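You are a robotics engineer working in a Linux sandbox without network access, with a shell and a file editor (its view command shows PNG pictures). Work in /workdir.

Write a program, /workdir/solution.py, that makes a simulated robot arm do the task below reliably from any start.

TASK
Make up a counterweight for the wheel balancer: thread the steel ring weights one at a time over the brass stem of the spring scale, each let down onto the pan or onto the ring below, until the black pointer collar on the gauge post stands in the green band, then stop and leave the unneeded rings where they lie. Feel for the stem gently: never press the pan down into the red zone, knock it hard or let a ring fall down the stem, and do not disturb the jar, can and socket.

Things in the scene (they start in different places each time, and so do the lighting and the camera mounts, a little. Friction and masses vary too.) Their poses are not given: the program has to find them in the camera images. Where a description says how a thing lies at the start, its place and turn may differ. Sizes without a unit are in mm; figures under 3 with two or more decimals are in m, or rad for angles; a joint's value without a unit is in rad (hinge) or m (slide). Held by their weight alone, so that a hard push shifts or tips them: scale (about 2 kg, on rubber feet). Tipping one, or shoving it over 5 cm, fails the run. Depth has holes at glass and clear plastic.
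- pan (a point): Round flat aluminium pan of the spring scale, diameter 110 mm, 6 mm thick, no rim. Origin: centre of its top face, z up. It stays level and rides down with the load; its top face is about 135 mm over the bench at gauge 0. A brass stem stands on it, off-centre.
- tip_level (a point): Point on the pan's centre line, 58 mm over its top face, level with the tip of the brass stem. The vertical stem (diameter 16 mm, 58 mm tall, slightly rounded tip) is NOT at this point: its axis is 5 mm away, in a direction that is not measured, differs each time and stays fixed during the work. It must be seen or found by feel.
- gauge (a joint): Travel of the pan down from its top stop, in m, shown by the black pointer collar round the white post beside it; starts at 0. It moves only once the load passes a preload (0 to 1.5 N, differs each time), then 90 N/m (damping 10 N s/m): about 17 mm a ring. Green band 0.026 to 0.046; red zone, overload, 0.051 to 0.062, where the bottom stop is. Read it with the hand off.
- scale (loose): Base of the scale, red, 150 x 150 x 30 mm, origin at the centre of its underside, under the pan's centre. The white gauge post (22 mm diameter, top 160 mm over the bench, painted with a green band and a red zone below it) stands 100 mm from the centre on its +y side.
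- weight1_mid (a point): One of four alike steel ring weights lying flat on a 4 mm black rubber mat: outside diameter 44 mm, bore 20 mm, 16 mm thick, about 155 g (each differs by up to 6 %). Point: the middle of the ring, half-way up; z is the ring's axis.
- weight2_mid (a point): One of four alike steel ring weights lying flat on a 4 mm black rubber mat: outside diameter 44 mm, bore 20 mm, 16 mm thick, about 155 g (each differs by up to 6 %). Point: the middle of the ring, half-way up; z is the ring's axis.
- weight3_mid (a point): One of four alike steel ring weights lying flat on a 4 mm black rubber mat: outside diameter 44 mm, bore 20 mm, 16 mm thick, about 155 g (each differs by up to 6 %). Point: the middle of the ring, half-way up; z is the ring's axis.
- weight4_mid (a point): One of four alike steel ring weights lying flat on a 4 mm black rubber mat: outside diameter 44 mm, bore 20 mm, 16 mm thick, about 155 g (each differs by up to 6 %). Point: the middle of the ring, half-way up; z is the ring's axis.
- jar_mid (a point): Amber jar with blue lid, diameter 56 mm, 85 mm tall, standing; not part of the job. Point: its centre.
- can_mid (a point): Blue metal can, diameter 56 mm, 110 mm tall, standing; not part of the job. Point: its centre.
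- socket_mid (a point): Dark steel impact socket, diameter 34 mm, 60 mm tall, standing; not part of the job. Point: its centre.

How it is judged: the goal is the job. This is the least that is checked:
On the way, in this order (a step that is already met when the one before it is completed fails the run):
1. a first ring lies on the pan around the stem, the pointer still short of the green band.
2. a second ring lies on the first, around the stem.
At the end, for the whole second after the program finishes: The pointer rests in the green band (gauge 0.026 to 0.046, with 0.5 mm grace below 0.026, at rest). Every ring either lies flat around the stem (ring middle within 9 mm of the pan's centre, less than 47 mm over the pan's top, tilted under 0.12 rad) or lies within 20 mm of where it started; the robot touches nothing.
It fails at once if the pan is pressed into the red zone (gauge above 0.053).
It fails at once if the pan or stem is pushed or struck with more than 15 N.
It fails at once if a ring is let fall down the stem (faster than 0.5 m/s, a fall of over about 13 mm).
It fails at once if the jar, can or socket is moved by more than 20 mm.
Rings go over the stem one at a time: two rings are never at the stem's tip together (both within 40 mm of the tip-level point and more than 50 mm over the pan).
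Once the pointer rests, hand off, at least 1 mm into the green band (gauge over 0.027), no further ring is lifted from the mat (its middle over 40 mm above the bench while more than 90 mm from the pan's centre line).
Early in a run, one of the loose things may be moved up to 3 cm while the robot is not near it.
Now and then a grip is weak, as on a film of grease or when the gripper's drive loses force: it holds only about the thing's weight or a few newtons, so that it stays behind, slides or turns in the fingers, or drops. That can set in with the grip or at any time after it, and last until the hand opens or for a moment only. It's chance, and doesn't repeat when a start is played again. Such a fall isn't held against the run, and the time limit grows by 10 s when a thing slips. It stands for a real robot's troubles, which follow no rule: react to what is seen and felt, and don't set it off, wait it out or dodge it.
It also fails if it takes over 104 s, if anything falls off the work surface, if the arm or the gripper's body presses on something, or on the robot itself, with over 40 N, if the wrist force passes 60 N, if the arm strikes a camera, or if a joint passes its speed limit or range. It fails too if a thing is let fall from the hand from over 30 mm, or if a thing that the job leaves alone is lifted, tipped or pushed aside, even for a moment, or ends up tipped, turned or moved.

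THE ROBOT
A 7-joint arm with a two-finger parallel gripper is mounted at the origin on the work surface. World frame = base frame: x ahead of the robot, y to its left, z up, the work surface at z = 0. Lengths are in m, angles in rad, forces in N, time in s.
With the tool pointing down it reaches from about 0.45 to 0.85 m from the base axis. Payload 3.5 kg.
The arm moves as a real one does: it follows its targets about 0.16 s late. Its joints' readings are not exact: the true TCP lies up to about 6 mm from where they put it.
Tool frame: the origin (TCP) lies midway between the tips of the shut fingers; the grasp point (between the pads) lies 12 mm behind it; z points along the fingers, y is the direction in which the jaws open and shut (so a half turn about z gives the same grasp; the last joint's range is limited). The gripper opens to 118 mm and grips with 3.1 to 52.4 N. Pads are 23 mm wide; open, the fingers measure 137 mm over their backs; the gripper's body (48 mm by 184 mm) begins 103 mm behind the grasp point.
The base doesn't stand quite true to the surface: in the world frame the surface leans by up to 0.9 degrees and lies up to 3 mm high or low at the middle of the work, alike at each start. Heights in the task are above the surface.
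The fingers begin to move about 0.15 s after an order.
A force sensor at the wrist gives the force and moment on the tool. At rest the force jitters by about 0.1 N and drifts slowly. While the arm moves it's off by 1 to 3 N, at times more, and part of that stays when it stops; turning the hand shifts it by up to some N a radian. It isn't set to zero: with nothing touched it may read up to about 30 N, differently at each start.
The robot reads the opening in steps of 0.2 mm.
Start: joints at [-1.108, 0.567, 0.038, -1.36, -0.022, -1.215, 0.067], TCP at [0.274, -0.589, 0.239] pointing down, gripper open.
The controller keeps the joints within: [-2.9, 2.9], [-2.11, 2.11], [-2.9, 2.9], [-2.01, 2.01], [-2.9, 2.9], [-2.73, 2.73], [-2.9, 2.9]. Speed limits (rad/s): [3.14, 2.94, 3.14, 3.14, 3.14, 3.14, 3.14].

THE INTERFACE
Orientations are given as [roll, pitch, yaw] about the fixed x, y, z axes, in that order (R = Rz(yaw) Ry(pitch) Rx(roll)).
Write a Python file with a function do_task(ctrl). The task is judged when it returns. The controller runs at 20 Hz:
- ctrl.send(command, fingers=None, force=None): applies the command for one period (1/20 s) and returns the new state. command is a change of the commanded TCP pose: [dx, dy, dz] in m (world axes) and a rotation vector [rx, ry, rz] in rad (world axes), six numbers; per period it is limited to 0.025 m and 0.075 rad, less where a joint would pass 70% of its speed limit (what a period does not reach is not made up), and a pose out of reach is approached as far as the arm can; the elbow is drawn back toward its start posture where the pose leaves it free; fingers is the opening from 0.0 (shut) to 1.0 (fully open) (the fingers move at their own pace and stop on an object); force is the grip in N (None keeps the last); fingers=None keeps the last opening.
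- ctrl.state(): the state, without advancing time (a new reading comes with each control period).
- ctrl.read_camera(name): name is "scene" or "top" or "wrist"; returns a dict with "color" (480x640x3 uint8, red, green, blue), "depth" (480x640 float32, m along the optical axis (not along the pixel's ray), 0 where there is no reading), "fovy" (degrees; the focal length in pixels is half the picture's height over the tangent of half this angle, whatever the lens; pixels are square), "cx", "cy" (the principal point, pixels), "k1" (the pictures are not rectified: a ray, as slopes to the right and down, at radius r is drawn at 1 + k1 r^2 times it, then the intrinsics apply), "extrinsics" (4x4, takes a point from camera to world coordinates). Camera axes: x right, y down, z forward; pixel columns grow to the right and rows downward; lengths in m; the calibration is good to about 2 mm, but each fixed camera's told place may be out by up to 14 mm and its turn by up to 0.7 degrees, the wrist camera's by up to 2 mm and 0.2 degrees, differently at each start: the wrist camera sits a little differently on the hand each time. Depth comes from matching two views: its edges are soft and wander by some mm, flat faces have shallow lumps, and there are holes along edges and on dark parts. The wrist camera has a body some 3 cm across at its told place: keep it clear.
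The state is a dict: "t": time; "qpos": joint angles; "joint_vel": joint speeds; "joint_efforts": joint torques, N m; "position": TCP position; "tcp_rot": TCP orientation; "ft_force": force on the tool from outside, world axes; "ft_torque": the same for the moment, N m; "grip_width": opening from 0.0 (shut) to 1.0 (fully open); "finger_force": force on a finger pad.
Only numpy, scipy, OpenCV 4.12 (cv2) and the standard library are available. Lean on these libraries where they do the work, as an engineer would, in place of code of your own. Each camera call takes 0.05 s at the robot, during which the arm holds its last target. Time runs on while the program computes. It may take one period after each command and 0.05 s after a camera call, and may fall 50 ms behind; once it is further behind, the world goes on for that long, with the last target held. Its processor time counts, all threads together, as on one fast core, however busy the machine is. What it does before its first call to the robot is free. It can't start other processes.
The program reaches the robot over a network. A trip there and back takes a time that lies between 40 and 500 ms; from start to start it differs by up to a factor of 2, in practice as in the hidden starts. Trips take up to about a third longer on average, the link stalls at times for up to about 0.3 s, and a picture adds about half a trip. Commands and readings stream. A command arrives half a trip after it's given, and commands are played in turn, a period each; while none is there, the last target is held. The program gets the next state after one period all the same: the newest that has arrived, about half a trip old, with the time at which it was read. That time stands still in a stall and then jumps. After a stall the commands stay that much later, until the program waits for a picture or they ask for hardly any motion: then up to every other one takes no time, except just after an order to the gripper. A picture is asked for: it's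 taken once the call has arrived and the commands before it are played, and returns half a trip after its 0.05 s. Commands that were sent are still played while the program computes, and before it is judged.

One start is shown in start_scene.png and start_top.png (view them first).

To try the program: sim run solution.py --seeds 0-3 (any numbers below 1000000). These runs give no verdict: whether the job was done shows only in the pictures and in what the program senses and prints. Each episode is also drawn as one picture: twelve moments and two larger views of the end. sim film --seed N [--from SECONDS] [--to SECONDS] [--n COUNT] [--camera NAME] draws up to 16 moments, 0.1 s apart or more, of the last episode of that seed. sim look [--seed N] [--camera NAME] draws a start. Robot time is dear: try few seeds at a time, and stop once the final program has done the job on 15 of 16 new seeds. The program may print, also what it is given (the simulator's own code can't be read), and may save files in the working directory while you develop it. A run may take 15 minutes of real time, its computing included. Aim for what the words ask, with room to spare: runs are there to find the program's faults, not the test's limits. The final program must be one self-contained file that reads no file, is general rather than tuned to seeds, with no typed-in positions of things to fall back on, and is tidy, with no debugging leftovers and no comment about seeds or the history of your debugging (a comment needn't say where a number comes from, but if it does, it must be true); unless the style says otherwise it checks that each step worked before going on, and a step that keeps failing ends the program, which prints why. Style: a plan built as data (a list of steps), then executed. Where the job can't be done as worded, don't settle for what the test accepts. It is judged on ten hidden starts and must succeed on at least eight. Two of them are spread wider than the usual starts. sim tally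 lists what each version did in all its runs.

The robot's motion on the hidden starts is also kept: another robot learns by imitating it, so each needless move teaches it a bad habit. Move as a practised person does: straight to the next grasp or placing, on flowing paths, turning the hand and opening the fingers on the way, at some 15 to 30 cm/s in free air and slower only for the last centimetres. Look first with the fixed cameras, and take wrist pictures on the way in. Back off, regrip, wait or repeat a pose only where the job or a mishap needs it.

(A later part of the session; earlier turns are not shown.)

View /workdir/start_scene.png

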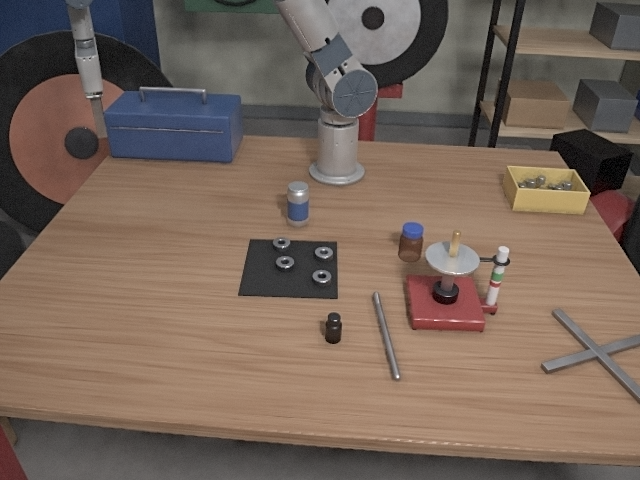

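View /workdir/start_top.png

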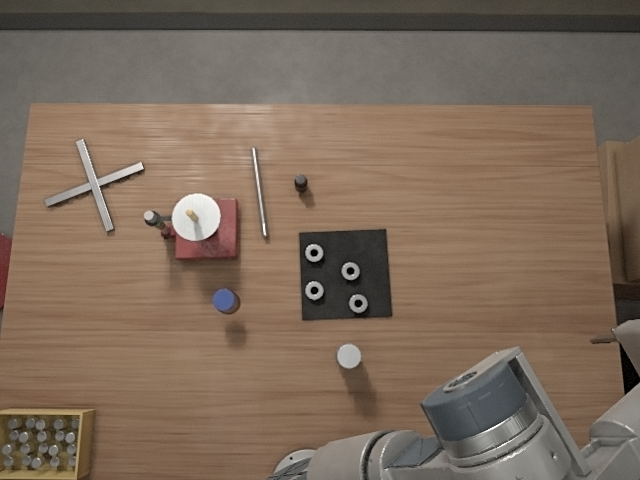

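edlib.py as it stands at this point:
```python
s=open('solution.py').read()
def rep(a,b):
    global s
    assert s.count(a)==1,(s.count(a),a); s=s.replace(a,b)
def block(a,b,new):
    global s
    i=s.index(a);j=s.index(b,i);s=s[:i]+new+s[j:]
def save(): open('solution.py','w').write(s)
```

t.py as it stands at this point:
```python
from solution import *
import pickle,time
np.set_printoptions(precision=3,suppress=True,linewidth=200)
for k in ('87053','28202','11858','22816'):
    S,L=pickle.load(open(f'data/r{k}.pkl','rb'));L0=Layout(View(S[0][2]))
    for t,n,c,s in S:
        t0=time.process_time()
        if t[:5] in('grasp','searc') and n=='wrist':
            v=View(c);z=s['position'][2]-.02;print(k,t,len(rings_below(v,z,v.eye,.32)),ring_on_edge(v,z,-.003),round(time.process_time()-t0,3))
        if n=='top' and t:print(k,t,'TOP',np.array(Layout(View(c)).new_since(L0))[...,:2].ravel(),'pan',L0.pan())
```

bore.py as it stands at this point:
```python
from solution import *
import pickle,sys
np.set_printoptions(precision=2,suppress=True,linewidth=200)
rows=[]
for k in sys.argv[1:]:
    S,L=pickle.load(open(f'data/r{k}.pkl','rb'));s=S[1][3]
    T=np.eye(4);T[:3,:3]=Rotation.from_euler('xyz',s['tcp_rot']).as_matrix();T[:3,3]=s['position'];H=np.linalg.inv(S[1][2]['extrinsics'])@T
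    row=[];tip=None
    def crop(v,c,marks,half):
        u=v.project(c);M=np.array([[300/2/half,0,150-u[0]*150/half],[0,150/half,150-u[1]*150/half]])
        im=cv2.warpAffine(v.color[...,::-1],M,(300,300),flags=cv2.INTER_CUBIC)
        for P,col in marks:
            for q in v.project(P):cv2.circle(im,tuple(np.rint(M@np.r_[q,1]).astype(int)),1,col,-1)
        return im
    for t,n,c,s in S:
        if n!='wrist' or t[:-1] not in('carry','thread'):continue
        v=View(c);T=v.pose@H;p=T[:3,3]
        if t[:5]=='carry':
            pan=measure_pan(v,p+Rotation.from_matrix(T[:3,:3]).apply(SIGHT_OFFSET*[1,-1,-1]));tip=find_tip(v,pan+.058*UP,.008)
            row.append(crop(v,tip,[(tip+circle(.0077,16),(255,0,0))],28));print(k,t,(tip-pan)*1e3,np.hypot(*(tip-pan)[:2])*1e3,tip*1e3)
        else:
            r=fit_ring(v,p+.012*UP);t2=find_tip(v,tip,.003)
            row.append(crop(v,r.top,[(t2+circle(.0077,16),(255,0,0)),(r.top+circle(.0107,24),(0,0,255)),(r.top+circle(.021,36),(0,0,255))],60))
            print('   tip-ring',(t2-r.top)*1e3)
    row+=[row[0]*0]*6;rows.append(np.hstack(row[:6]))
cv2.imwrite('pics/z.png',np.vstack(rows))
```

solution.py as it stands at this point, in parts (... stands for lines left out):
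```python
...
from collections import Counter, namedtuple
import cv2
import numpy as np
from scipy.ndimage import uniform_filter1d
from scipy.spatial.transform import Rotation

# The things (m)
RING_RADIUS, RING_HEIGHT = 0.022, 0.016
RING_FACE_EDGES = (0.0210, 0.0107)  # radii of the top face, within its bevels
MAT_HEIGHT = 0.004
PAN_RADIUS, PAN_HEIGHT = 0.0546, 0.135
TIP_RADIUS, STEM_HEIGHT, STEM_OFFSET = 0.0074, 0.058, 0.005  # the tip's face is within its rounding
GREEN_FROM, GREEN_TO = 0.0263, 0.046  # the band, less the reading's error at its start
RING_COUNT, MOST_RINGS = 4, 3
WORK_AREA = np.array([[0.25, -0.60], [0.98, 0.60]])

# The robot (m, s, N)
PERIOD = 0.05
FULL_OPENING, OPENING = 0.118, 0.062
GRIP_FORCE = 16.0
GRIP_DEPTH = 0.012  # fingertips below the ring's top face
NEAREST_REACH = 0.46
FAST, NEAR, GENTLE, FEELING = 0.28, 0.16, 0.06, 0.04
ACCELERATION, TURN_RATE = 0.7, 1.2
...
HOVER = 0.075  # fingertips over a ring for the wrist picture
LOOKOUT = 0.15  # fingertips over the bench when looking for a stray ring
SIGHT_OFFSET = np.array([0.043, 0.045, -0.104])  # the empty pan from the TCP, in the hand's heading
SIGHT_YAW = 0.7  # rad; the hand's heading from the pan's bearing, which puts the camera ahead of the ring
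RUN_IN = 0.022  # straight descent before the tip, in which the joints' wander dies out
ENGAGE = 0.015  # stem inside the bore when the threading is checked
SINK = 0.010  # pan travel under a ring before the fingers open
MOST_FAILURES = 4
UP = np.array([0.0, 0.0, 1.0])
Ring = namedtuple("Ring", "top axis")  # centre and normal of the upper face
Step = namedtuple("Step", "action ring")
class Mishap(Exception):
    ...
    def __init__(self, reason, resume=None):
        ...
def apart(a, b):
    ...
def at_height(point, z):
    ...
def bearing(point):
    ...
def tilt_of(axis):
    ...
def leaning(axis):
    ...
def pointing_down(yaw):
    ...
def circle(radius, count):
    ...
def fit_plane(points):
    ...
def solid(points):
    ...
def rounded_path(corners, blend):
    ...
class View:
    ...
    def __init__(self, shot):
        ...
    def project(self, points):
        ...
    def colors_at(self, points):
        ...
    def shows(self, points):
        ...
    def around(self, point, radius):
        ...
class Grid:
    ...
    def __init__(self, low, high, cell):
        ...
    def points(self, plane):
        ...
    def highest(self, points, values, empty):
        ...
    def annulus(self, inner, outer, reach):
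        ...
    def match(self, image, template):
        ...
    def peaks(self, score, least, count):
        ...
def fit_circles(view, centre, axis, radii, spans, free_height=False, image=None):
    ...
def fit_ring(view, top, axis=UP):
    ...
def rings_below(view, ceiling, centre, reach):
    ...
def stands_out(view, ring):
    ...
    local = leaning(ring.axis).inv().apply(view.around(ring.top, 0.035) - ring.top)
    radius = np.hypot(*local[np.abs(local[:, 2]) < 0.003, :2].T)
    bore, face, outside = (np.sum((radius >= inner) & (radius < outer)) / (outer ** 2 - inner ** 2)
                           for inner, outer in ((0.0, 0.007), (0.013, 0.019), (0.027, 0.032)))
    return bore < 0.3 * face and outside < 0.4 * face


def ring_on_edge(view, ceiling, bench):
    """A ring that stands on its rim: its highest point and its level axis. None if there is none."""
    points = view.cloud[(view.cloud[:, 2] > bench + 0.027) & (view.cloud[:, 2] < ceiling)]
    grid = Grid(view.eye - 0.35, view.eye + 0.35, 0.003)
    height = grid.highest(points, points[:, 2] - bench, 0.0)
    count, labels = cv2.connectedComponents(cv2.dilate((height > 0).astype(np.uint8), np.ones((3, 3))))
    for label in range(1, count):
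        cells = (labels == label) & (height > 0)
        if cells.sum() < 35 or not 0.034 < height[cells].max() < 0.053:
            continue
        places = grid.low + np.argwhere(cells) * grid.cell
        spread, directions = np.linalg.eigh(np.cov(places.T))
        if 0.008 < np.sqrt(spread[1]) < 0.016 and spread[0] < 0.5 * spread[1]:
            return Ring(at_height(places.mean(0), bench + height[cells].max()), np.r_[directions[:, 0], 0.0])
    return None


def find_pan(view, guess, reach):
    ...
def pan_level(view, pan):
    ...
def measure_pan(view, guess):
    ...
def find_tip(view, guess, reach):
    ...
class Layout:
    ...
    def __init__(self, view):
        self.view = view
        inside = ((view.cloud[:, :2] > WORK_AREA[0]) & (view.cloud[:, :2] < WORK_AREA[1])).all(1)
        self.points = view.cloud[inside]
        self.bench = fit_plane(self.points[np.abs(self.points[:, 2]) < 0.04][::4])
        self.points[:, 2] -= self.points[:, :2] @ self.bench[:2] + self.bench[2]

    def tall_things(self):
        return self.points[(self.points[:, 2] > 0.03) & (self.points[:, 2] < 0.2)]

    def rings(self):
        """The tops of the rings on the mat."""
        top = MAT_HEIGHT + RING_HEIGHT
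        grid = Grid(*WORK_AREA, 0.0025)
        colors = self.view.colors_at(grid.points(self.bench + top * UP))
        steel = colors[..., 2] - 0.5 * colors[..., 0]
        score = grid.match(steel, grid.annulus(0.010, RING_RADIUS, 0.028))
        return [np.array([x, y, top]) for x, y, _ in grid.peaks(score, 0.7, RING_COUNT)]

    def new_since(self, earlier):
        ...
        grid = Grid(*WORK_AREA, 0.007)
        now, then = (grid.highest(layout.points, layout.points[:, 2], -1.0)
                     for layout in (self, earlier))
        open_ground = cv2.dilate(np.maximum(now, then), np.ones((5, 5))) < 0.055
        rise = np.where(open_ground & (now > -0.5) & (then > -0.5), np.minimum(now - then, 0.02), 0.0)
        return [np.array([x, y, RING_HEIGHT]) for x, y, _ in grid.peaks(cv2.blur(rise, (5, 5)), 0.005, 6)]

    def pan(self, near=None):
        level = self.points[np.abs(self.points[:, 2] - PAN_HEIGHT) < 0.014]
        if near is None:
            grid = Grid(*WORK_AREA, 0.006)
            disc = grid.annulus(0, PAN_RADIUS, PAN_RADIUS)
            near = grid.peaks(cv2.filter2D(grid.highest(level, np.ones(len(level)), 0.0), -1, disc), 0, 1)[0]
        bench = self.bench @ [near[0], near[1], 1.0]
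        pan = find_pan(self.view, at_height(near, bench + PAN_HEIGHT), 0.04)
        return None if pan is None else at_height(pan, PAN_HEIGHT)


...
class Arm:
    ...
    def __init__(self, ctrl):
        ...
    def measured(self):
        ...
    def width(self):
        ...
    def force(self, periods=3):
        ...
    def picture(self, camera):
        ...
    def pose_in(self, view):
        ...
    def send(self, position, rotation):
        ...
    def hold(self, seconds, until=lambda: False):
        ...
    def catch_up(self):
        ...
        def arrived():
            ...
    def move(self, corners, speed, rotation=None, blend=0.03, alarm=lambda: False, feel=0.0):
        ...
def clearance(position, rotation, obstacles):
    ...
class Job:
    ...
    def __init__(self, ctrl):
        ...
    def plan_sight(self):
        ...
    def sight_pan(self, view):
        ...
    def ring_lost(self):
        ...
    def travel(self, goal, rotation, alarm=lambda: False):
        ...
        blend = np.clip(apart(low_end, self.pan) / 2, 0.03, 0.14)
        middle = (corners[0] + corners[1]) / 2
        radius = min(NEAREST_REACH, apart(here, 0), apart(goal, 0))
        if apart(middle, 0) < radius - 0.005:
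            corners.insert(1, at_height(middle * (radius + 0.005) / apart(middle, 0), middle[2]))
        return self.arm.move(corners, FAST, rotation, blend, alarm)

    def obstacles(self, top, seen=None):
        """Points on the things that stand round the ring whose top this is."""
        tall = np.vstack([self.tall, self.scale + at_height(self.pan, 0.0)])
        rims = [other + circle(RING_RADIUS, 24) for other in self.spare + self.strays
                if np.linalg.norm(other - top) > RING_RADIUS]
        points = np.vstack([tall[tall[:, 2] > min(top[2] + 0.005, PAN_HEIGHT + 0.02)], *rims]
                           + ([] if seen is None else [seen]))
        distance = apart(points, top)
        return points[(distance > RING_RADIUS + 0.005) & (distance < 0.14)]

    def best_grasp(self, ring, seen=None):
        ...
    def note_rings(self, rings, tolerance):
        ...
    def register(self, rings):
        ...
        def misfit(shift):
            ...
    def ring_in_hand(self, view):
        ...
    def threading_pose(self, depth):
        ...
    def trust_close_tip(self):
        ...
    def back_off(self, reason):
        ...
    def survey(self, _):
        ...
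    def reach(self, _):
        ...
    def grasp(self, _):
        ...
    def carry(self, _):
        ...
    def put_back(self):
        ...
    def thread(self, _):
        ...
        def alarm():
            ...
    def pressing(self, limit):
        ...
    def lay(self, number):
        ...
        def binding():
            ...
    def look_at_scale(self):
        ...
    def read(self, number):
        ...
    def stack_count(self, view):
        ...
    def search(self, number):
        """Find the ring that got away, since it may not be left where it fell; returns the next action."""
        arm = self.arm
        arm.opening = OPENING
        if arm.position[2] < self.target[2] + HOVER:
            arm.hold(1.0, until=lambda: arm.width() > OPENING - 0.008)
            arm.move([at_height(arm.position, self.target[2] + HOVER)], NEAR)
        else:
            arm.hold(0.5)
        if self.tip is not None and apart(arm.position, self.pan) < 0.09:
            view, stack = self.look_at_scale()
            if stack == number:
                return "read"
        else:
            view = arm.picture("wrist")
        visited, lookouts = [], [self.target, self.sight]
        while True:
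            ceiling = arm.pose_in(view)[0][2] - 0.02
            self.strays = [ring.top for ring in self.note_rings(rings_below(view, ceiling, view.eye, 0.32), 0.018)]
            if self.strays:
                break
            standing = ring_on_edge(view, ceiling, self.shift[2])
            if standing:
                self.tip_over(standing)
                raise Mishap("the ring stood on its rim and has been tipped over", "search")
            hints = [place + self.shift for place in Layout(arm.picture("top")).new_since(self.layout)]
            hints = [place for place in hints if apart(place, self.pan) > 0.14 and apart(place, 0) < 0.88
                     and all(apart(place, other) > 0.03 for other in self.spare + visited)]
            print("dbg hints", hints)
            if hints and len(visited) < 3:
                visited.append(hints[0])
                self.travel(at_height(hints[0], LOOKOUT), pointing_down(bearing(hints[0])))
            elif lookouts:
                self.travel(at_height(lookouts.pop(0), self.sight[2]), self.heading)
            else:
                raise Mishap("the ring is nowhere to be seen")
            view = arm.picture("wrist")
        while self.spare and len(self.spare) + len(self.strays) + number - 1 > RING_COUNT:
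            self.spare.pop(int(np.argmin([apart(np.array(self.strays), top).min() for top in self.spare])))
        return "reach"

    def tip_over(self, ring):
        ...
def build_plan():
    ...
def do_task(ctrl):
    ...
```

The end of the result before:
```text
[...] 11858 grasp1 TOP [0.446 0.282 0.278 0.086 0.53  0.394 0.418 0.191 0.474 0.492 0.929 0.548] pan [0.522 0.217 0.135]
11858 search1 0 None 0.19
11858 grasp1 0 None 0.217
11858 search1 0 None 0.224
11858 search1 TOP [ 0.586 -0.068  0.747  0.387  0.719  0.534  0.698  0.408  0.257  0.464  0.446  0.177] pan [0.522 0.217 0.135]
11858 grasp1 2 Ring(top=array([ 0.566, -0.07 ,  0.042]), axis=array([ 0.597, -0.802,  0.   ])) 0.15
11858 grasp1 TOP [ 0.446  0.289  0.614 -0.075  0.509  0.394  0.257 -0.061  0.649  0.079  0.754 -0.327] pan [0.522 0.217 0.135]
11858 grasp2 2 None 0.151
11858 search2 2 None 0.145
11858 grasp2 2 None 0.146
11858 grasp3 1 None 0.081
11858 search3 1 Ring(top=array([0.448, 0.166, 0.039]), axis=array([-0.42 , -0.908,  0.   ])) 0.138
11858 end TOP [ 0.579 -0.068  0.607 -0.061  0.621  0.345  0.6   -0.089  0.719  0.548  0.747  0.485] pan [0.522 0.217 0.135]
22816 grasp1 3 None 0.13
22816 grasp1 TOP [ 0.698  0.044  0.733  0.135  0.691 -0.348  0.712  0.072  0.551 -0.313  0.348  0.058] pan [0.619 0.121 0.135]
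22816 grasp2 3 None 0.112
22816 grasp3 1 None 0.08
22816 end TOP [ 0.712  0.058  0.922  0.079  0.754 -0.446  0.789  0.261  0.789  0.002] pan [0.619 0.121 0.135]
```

```bash
cd /workdir; cat > ed.py <<'E'
from edlib import *
rep("def ring_on_edge(view, ceiling, bench):\n    \"\"\"A ring that stands on its rim: its highest point and its level axis. None if there is none.\"\"\"",
"def ring_on_rim(view, ceiling, bench, known):\n    \"\"\"A ring that stands on its rim, away from the known points: its highest point and its axis, or None.\"\"\"")
rep("spread[0] < 0.5 * spread[1]:","spread[0] < 0.5 * spread[1] \\\n                and apart(known, places.mean(0).tolist() + [0.0]).min() > 0.02:")
rep("        places = grid.low + np.argwhere(cells) * grid.cell\n","        places = grid.low + np.argwhere(cells) * grid.cell\n        top = at_height(places.mean(0), bench + height[cells].max())\n")
rep(" \\\n                and apart(known, places.mean(0).tolist() + [0.0]).min() > 0.02:"," and apart(known, top).min() > 0.02:")
rep("Ring(at_height(places.mean(0), bench + height[cells].max()), ","Ring(top, ")
rep("ring_on_edge(view, ceiling, self.shift[2])","ring_on_rim(view, ceiling, self.shift[2], self.tall_things())")
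rep("        tall = np.vstack([self.tall, self.scale + at_height(self.pan, 0.0)])\n","        tall = self.tall_things()\n")
rep("    def obstacles(","    def tall_things(self):\n        return np.vstack([self.tall, self.scale + at_height(self.pan, 0.0)])\n\n    def obstacles(")
block("    def rings(self):","    def pan(self",'''    def steel(self, grid):
        """How much the colours, at the height of a ring's top, are those of steel and not of wood or rubber."""
        colors = self.view.colors_at(grid.points(self.bench + RING_TOP * UP))
        return colors[..., 2] - 0.5 * colors[..., 0]

    def rings(self):
        """The tops of the rings on the mat."""
        grid = Grid(*WORK_AREA, 0.0025)
        score = grid.match(self.steel(grid), grid.annulus(0.010, RING_RADIUS, 0.028))
        return [np.array([x, y, RING_TOP]) for x, y, _ in grid.peaks(score, 0.7, RING_COUNT)]

    def new_since(self, earlier):
        """Places of low steel things that an earlier picture did not show, the plainest first."""
        grid = Grid(*WORK_AREA, 0.007)
        now, then = (grid.highest(layout.points, layout.points[:, 2], -1.0) for layout in (self, earlier))
        seen = (now > -0.5) & (then > -0.5)
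        low = cv2.dilate(np.maximum(now, then), np.ones((5, 5))) < 0.055
        rise = cv2.blur(np.where(seen & low, np.minimum(now - then, 0.02), 0.0), (5, 5))
        greyer = cv2.blur(np.where(seen & low, self.steel(grid) - earlier.steel(grid), 0.0), (5, 5))
        score = np.minimum(rise / 0.003, greyer / 8)
        return [np.array([x, y, RING_TOP]) for x, y, _ in grid.peaks(score, 1.0, 6)]

''')
rep("MAT_HEIGHT = 0.004\n","RING_TOP = 0.020  # over the bench, on the mat\n")
save()
E
python3 ed.py; sed -i 's/ring_on_edge(v,z,-.003)/0/' t.py; python3 t.py | grep TOP
cat > injB.py <<'E'
FAULTS=[('carry1',lambda y,z:z>.17),('carry2',lambda y,z:z>.215 and y>0.05)]
E
cat solution.py harness.py inj.py injB.py > dev.py; sim run dev.py --seeds 9-11 | tee out.txt
```

```text
87053 grasp1 TOP [] pan [0.56  0.282 0.135]
87053 search1 TOP [ 0.621 -0.096  0.649 -0.103] pan [0.56  0.282 0.135]
87053 grasp1 TOP [] pan [0.56  0.282 0.135]
87053 end TOP [] pan [0.56  0.282 0.135]
28202 grasp1 TOP [] pan [0.551 0.208 0.135]
28202 grasp1 TOP [] pan [0.551 0.208 0.135]
28202 end TOP [] pan [0.551 0.208 0.135]
11858 grasp1 TOP [] pan [0.522 0.217 0.135]
11858 search1 TOP [ 0.586 -0.075] pan [0.522 0.217 0.135]
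11858 grasp1 TOP [] pan [0.522 0.217 0.135]
11858 end TOP [ 0.586 -0.075] pan [0.522 0.217 0.135]
22816 grasp1 TOP [0.726 0.121] pan [0.619 0.121 0.135]
22816 end TOP [ 0.495 -0.222] pan [0.619 0.121 0.135]
seed 9: ran (55.77 s, 0.42 s of it while the program computed)
  peaks (forces smoothed over 0.04 s; joint_speed as a share of its limit): {'wrist_N': 11.3, 'joint_speed': 0.28}
  printed:
    inject carry1 5.9 [ 0.5216 -0.1532  0.1802]
    carry (ring 1): the ring slipped out of the fingers
    dbg hints [array([ 0.5768, -0.0768,  0.0168])]
    search (ring 1): the ring stood on its rim and has been tipped over
    dbg bore [-0.1305  0.9239 -0.8696] [ -0.2838   1.2412 -11.1781] [0.0078 0.0012]
    dbg lay [-0.4904 -0.4428  2.201 ]
    ring 1 lies on the scale, gauge 4.4 mm
    inject carry2 30.0 [0.5456 0.0548 0.2381]
    carry (ring 2): the ring slipped out of the fingers
    dbg hints [array([0.5628, 0.0352, 0.0168]), array([0.5698, 0.0072, 0.0168])]
    dbg bore [-0.0675  0.5619 -0.9305] [ -0.621    1.1572 -11.3677] [0.0055 0.0011]
    dbg lay [-0.4476 -1.2628  0.3806]
    ring 2 lies on the scale, gauge 20.2 mm
    dbg bore [-0.1528 -2.1111 -1.0656] [ -0.7536   1.2398 -11.4948] [0.0013 0.0049]
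    dbg lay [-0.1999  0.0605  0.0022]
    ring 3 lies on the scale, gauge 37.0 mm
    done: the pointer stands in the green band
    survey0@0.3 reach1@0.3 grasp1@3.0 carry1@4.7 search1@6.7 search1@13.2 reach1@14.4 grasp1@14.9 carry1@16.6 thread1@18.8 lay1@20.8 read1@22.5 reach2@23.9 grasp2@26.2 carry2@27.9 search2@30.7 reach2@33.5 grasp2@34.4 carry2@36.0 thread2@38.1 lay2@40.2 read2@41.5 reach3@42.7 grasp3@45.2 carry3@46.8 thread3@49.8 lay3@51.9 read3@52.8
    rec 11858
seed 10: ran (41.46 s, 0.37 s of it while the program computed)
  peaks (forces smoothed over 0.04 s; joint_speed as a share of its limit): {'wrist_N': 8.16, 'joint_speed': 0.27}
  printed:
    inject carry1 6.4 [ 0.5478 -0.135   0.1743]
    carry (ring 1): the ring slipped out of the fingers
    dbg bore [-0.1121  0.1129 -0.1424] [ -0.1175  -1.2151 -10.6223] [0.0109 0.0006]
    dbg lay [ 0.3349 -0.3769  1.2825]
    ring 1 lies on the scale, gauge 9.8 mm
    inject carry2 24.5 [0.5347 0.0625 0.2367]
    thread (ring 2): the ring slipped out of the fingers over the scale
    dbg hints [array([ 0.5546, -0.0225,  0.0168]), array([ 0.5826, -0.0155,  0.0168]), array([0.5616, 0.0055, 0.0168])]
    dbg bore [ 0.0085 -0.2412 -0.2249] [ -0.2967  -1.1524 -10.8545] [0.0066 0.0017]
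    dbg lay [ 0.0464 -0.0904  1.1632]
    ring 2 lies on the scale, gauge 26.8 mm
    done: the pointer stands in the green band
    survey0@0.5 reach1@0.5 grasp1@3.2 carry1@5.1 search1@7.3 reach1@8.2 grasp1@9.5 carry1@11.3 thread1@13.3 lay1@15.4 read1@17.0 reach2@18.4 grasp2@20.5 carry2@22.3 thread2@25.0 search2@25.8 reach2@29.6 grasp2@30.5 carry2@32.3 thread2@34.5 lay2@36.7 read2@38.0
    rec 33841
seed 11: ran (49.55 s, 0.21 s of it while the program computed)
  peaks (forces smoothed over 0.04 s; joint_speed as a share of its limit): {'wrist_N': 9.47, 'joint_speed': 0.2}
  printed:
    inject carry1 5.7 [ 0.5298 -0.1868  0.1792]
    carry (ring 1): the ring slipped out of the fingers
    dbg bore [-0.4693  0.8087 -0.0506] [  0.2545   0.8234 -10.521 ] [0.008  0.0027]
    dbg lay [ 0.273  -0.6431  1.3003]
    ring 1 lies on the scale, gauge 3.2 mm
    inject carry2 24.4 [0.5876 0.0594 0.2421]
    carry (ring 2): the ring did not sit square in the fingers
    dbg bore [-0.1732  0.5818 -0.1727] [ -0.2822   0.8528 -10.8753] [0.0097 0.0022]
    dbg lay [0.0103 0.1123 0.8311]
    ring 2 lies on the scale, gauge 18.8 mm
    dbg bore [-0.0609  0.8049 -0.2181] [ -0.3483   0.8929 -10.8833] [0.0084 0.0072]
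    dbg lay [ 0.0104 -0.3263  0.1682]
    ring 3 lies on the scale, gauge 35.7 mm
    done: the pointer stands in the green band
    survey0@0.3 reach1@0.3 grasp1@2.8 carry1@4.6 search1@6.6 reach1@7.3 grasp1@8.8 carry1@10.4 thread1@12.7 lay1@14.8 read1@16.3 reach2@17.6 grasp2@20.2 carry2@21.9 search2@25.5 reach2@26.3 grasp2@27.5 carry2@29.2 thread2@31.0 lay2@33.1 read2@34.4 reach3@35.7 grasp3@38.2 carry3@39.9 thread3@43.1 lay3@45.3 read3@46.5
    rec 99027
seed 9 drawn, picture: /workdir/pics/film_27_9.png
seed 10 drawn, picture: /workdir/pics/film_27_10.png
seed 11 drawn, picture: /workdir/pics/film_27_11.png
3 run
```

```bash
cd /workdir; sed -i 's/print(k,t,(tip-pan).*$/pass/; s/r=fit_ring(v,p+.012\*UP);t2=find_tip(v,tip,.003)/r=fit_ring(v,p+.012*UP);lv=pan_level(v,pan);t2=None if r is None else find_tip(v,at_height(tip,lv+.058),.005)\n            if t2 is None:continue/; s/if t\[:5\]==.carry.:/if t[:5]=="carry":/' bore.py; python3 - <<'E'
s=open('/workdir/bore.py').read()
s=s.replace("row.append(crop(v,tip,[(tip+circle(.0077,16),(255,0,0))],28));","").replace("row+=[row[0]*0]*6;rows.append(np.hstack(row[:6]))","rows+=row").replace("cv2.imwrite('pics/z.png',np.vstack(rows))","rows+=[rows[0]*0]*(-len(rows)%6);cv2.imwrite('pics/z.png',np.vstack([np.hstack(rows[i:i+6]) for i in range(0,len(rows),6)]))").replace("],60))","],36))").replace("print('   tip-ring'","print(k,t,'tip-ring'")
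open('/workdir/bore.py','w').write(s)
E
python3 bore.py 11858 33841 99027 87053 28202; sim film --seed 9 --from 9 --to 15 --n 12
```

View /workdir/pics/z.png

```text
11858 thread1 tip-ring [-0.01  0.67 -5.2 ]
11858 thread2 tip-ring [-0.06  0.74 -5.49]
11858 thread3 tip-ring [-0.09 -2.04 -5.4 ]
33841 thread1 tip-ring [-0.17  0.52 -5.03]
33841 thread2 tip-ring [ 0.13  0.07 -4.14]
99027 thread1 tip-ring [-0.51  1.29 -4.96]
99027 thread2 tip-ring [-0.12  0.77 -3.9 ]
99027 thread3 tip-ring [-0.08  1.14 -5.18]
87053 thread1 tip-ring [-0.    0.15 -4.42]
87053 thread2 tip-ring [ -2.87   2.67 -16.42]
87053 thread2 tip-ring [  1.54  -1.   -16.42]
87053 thread2 tip-ring [ 1.34 -0.21 -7.81]
28202 thread1 tip-ring [-0.32  0.34 -4.34]
28202 thread2 tip-ring [ -2.75   2.5  -16.31]
28202 thread2 tip-ring [  1.88  -0.26 -11.13]
28202 thread2 tip-ring [ 0.89  0.11 -3.29]
picture: /workdir/pics/part_0_9.png
```

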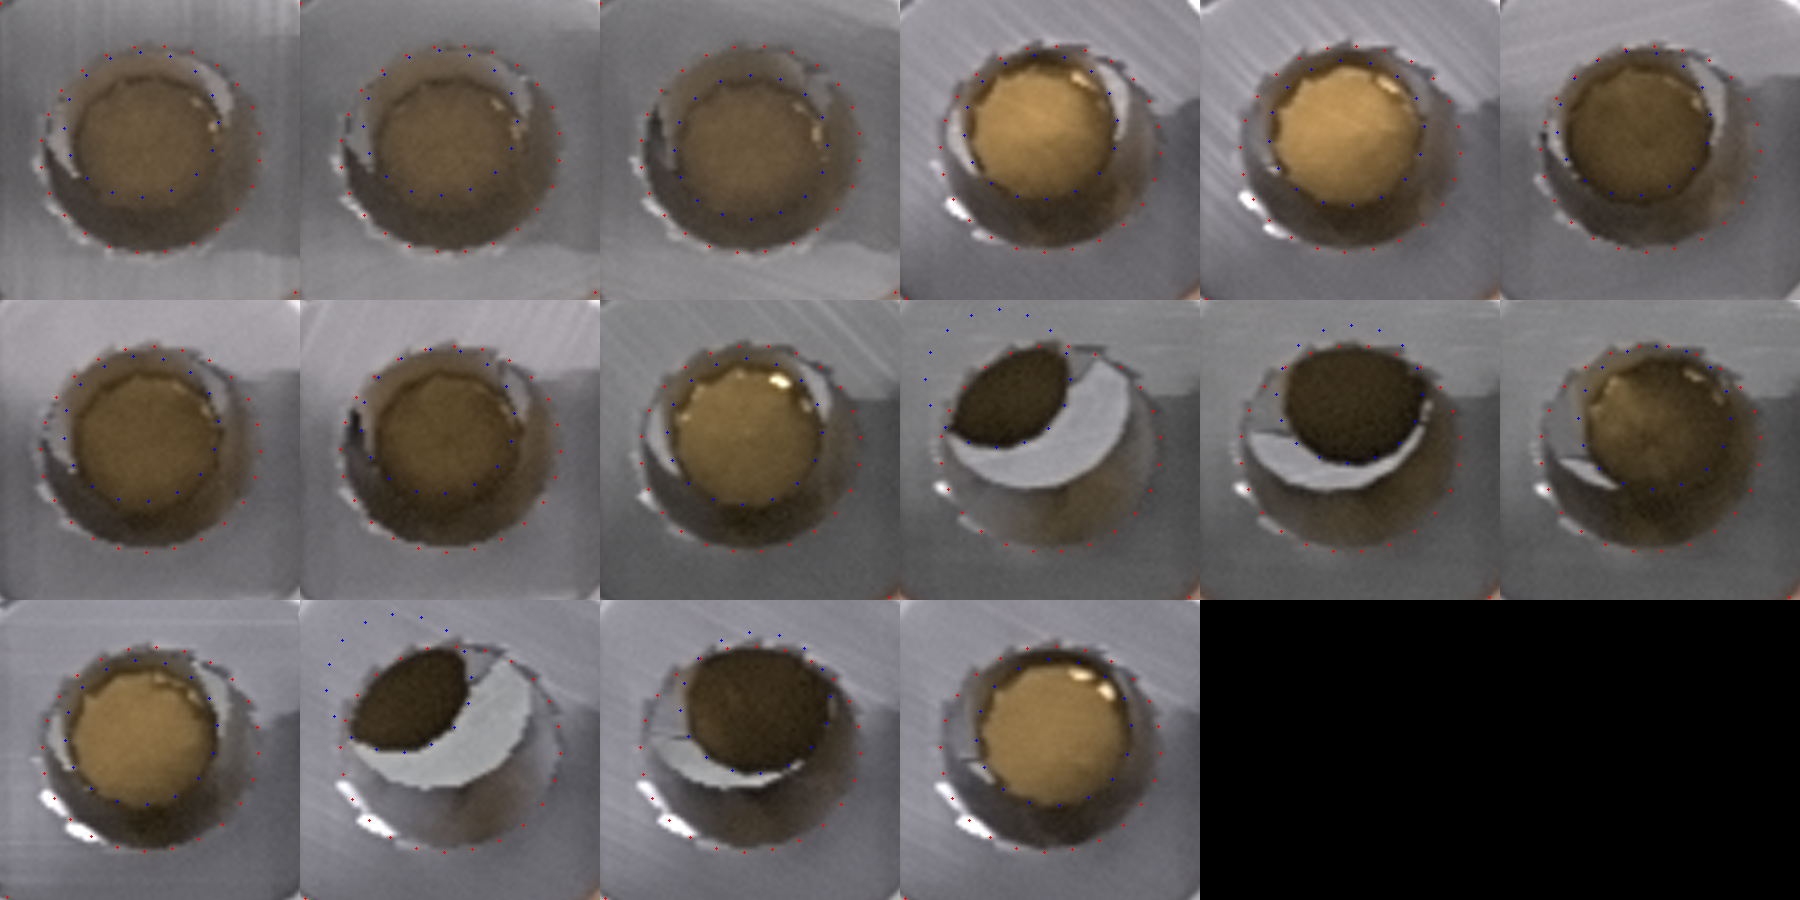

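```bash
cd /workdir; cat > tips.py <<'E'
from solution import *
import pickle,sys
np.set_printoptions(precision=2,suppress=True,linewidth=200)
ims=[]
for k in sys.argv[1:]:
    S,L=pickle.load(open(f'data/r{k}.pkl','rb'));o=[];zz=[]
    for t,n,c,s in S:
        if n!='wrist' or t[:-1] not in('carry',):continue
        v=View(c);p=s['position'];R=Rotation.from_euler('xyz',s['tcp_rot'])
        pan=measure_pan(v,p+R.apply(SIGHT_OFFSET*[1,-1,-1]))
        if pan is None:print('nopan');continue
        tip=find_tip(v,pan+.058*UP,.008);o.append(R.inv().apply(tip-pan)[:2]*1e3);zz.append((pan[2]-pan_level(v,pan))*2e3)
        if len(o) in(1,2):
            u=v.project(tip);half=26;M=np.array([[100/half,0,100-u[0]*100/half],[0,100/half,100-u[1]*100/half]])
            im=cv2.warpAffine(v.color[...,::-1],M,(200,200),flags=cv2.INTER_CUBIC)
            for q in v.project(tip+circle(.0085,20)):cv2.circle(im,tuple(np.rint(M@np.r_[q,1]).astype(int)),1,(255,0,0),-1)
            ims.append(im)
    o=np.array(o);print(k,np.linalg.norm(o,axis=1),np.ptp(o,axis=0),'size-depth',np.array(zz))
ims+=[ims[0]*0]*(-len(ims)%8);cv2.imwrite('pics/z.png',np.vstack([np.hstack(ims[i:i+8]) for i in range(0,len(ims),8)]))
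E
python3 tips.py 22816 94968 06376 30007 87053 28202 11858 33841 99027
```

View /workdir/pics/z.png

View /workdir/pics/part_0_9.png

```text
22816 [5.63 5.54 5.57] [0.2  0.27] size-depth [-0.25 -0.16 -0.11]
94968 [3.74 4.01] [0.28 0.03] size-depth [-2.34 -2.36]
06376 [6.18 6.06 6.01] [0.16 0.18] size-depth [-1.65 -1.68 -1.51]
30007 [5.36 5.28 5.14] [0.25 0.24] size-depth [0.13 0.22 0.3 ]
87053 [3.77 3.82 3.7  3.89 3.88] [0.16 0.12] size-depth [0.77 0.8  0.85 0.88 1.16]
28202 [4.8  4.83 4.95 4.95 4.95] [0.19 0.23] size-depth [0.53 0.65 0.67 0.62 0.72]
11858 [3.96 4.19 3.9  4.  ] [0.28 0.31] size-depth [1.22 1.24 1.26 1.52]
33841 [5.17 5.19 5.26] [0.09 0.11] size-depth [-0.83 -0.81 -0.83]
99027 [5.28 5.33 5.25 5.2 ] [0.18 0.08] size-depth [-0.95 -0.38 -0.75 -0.61]
```

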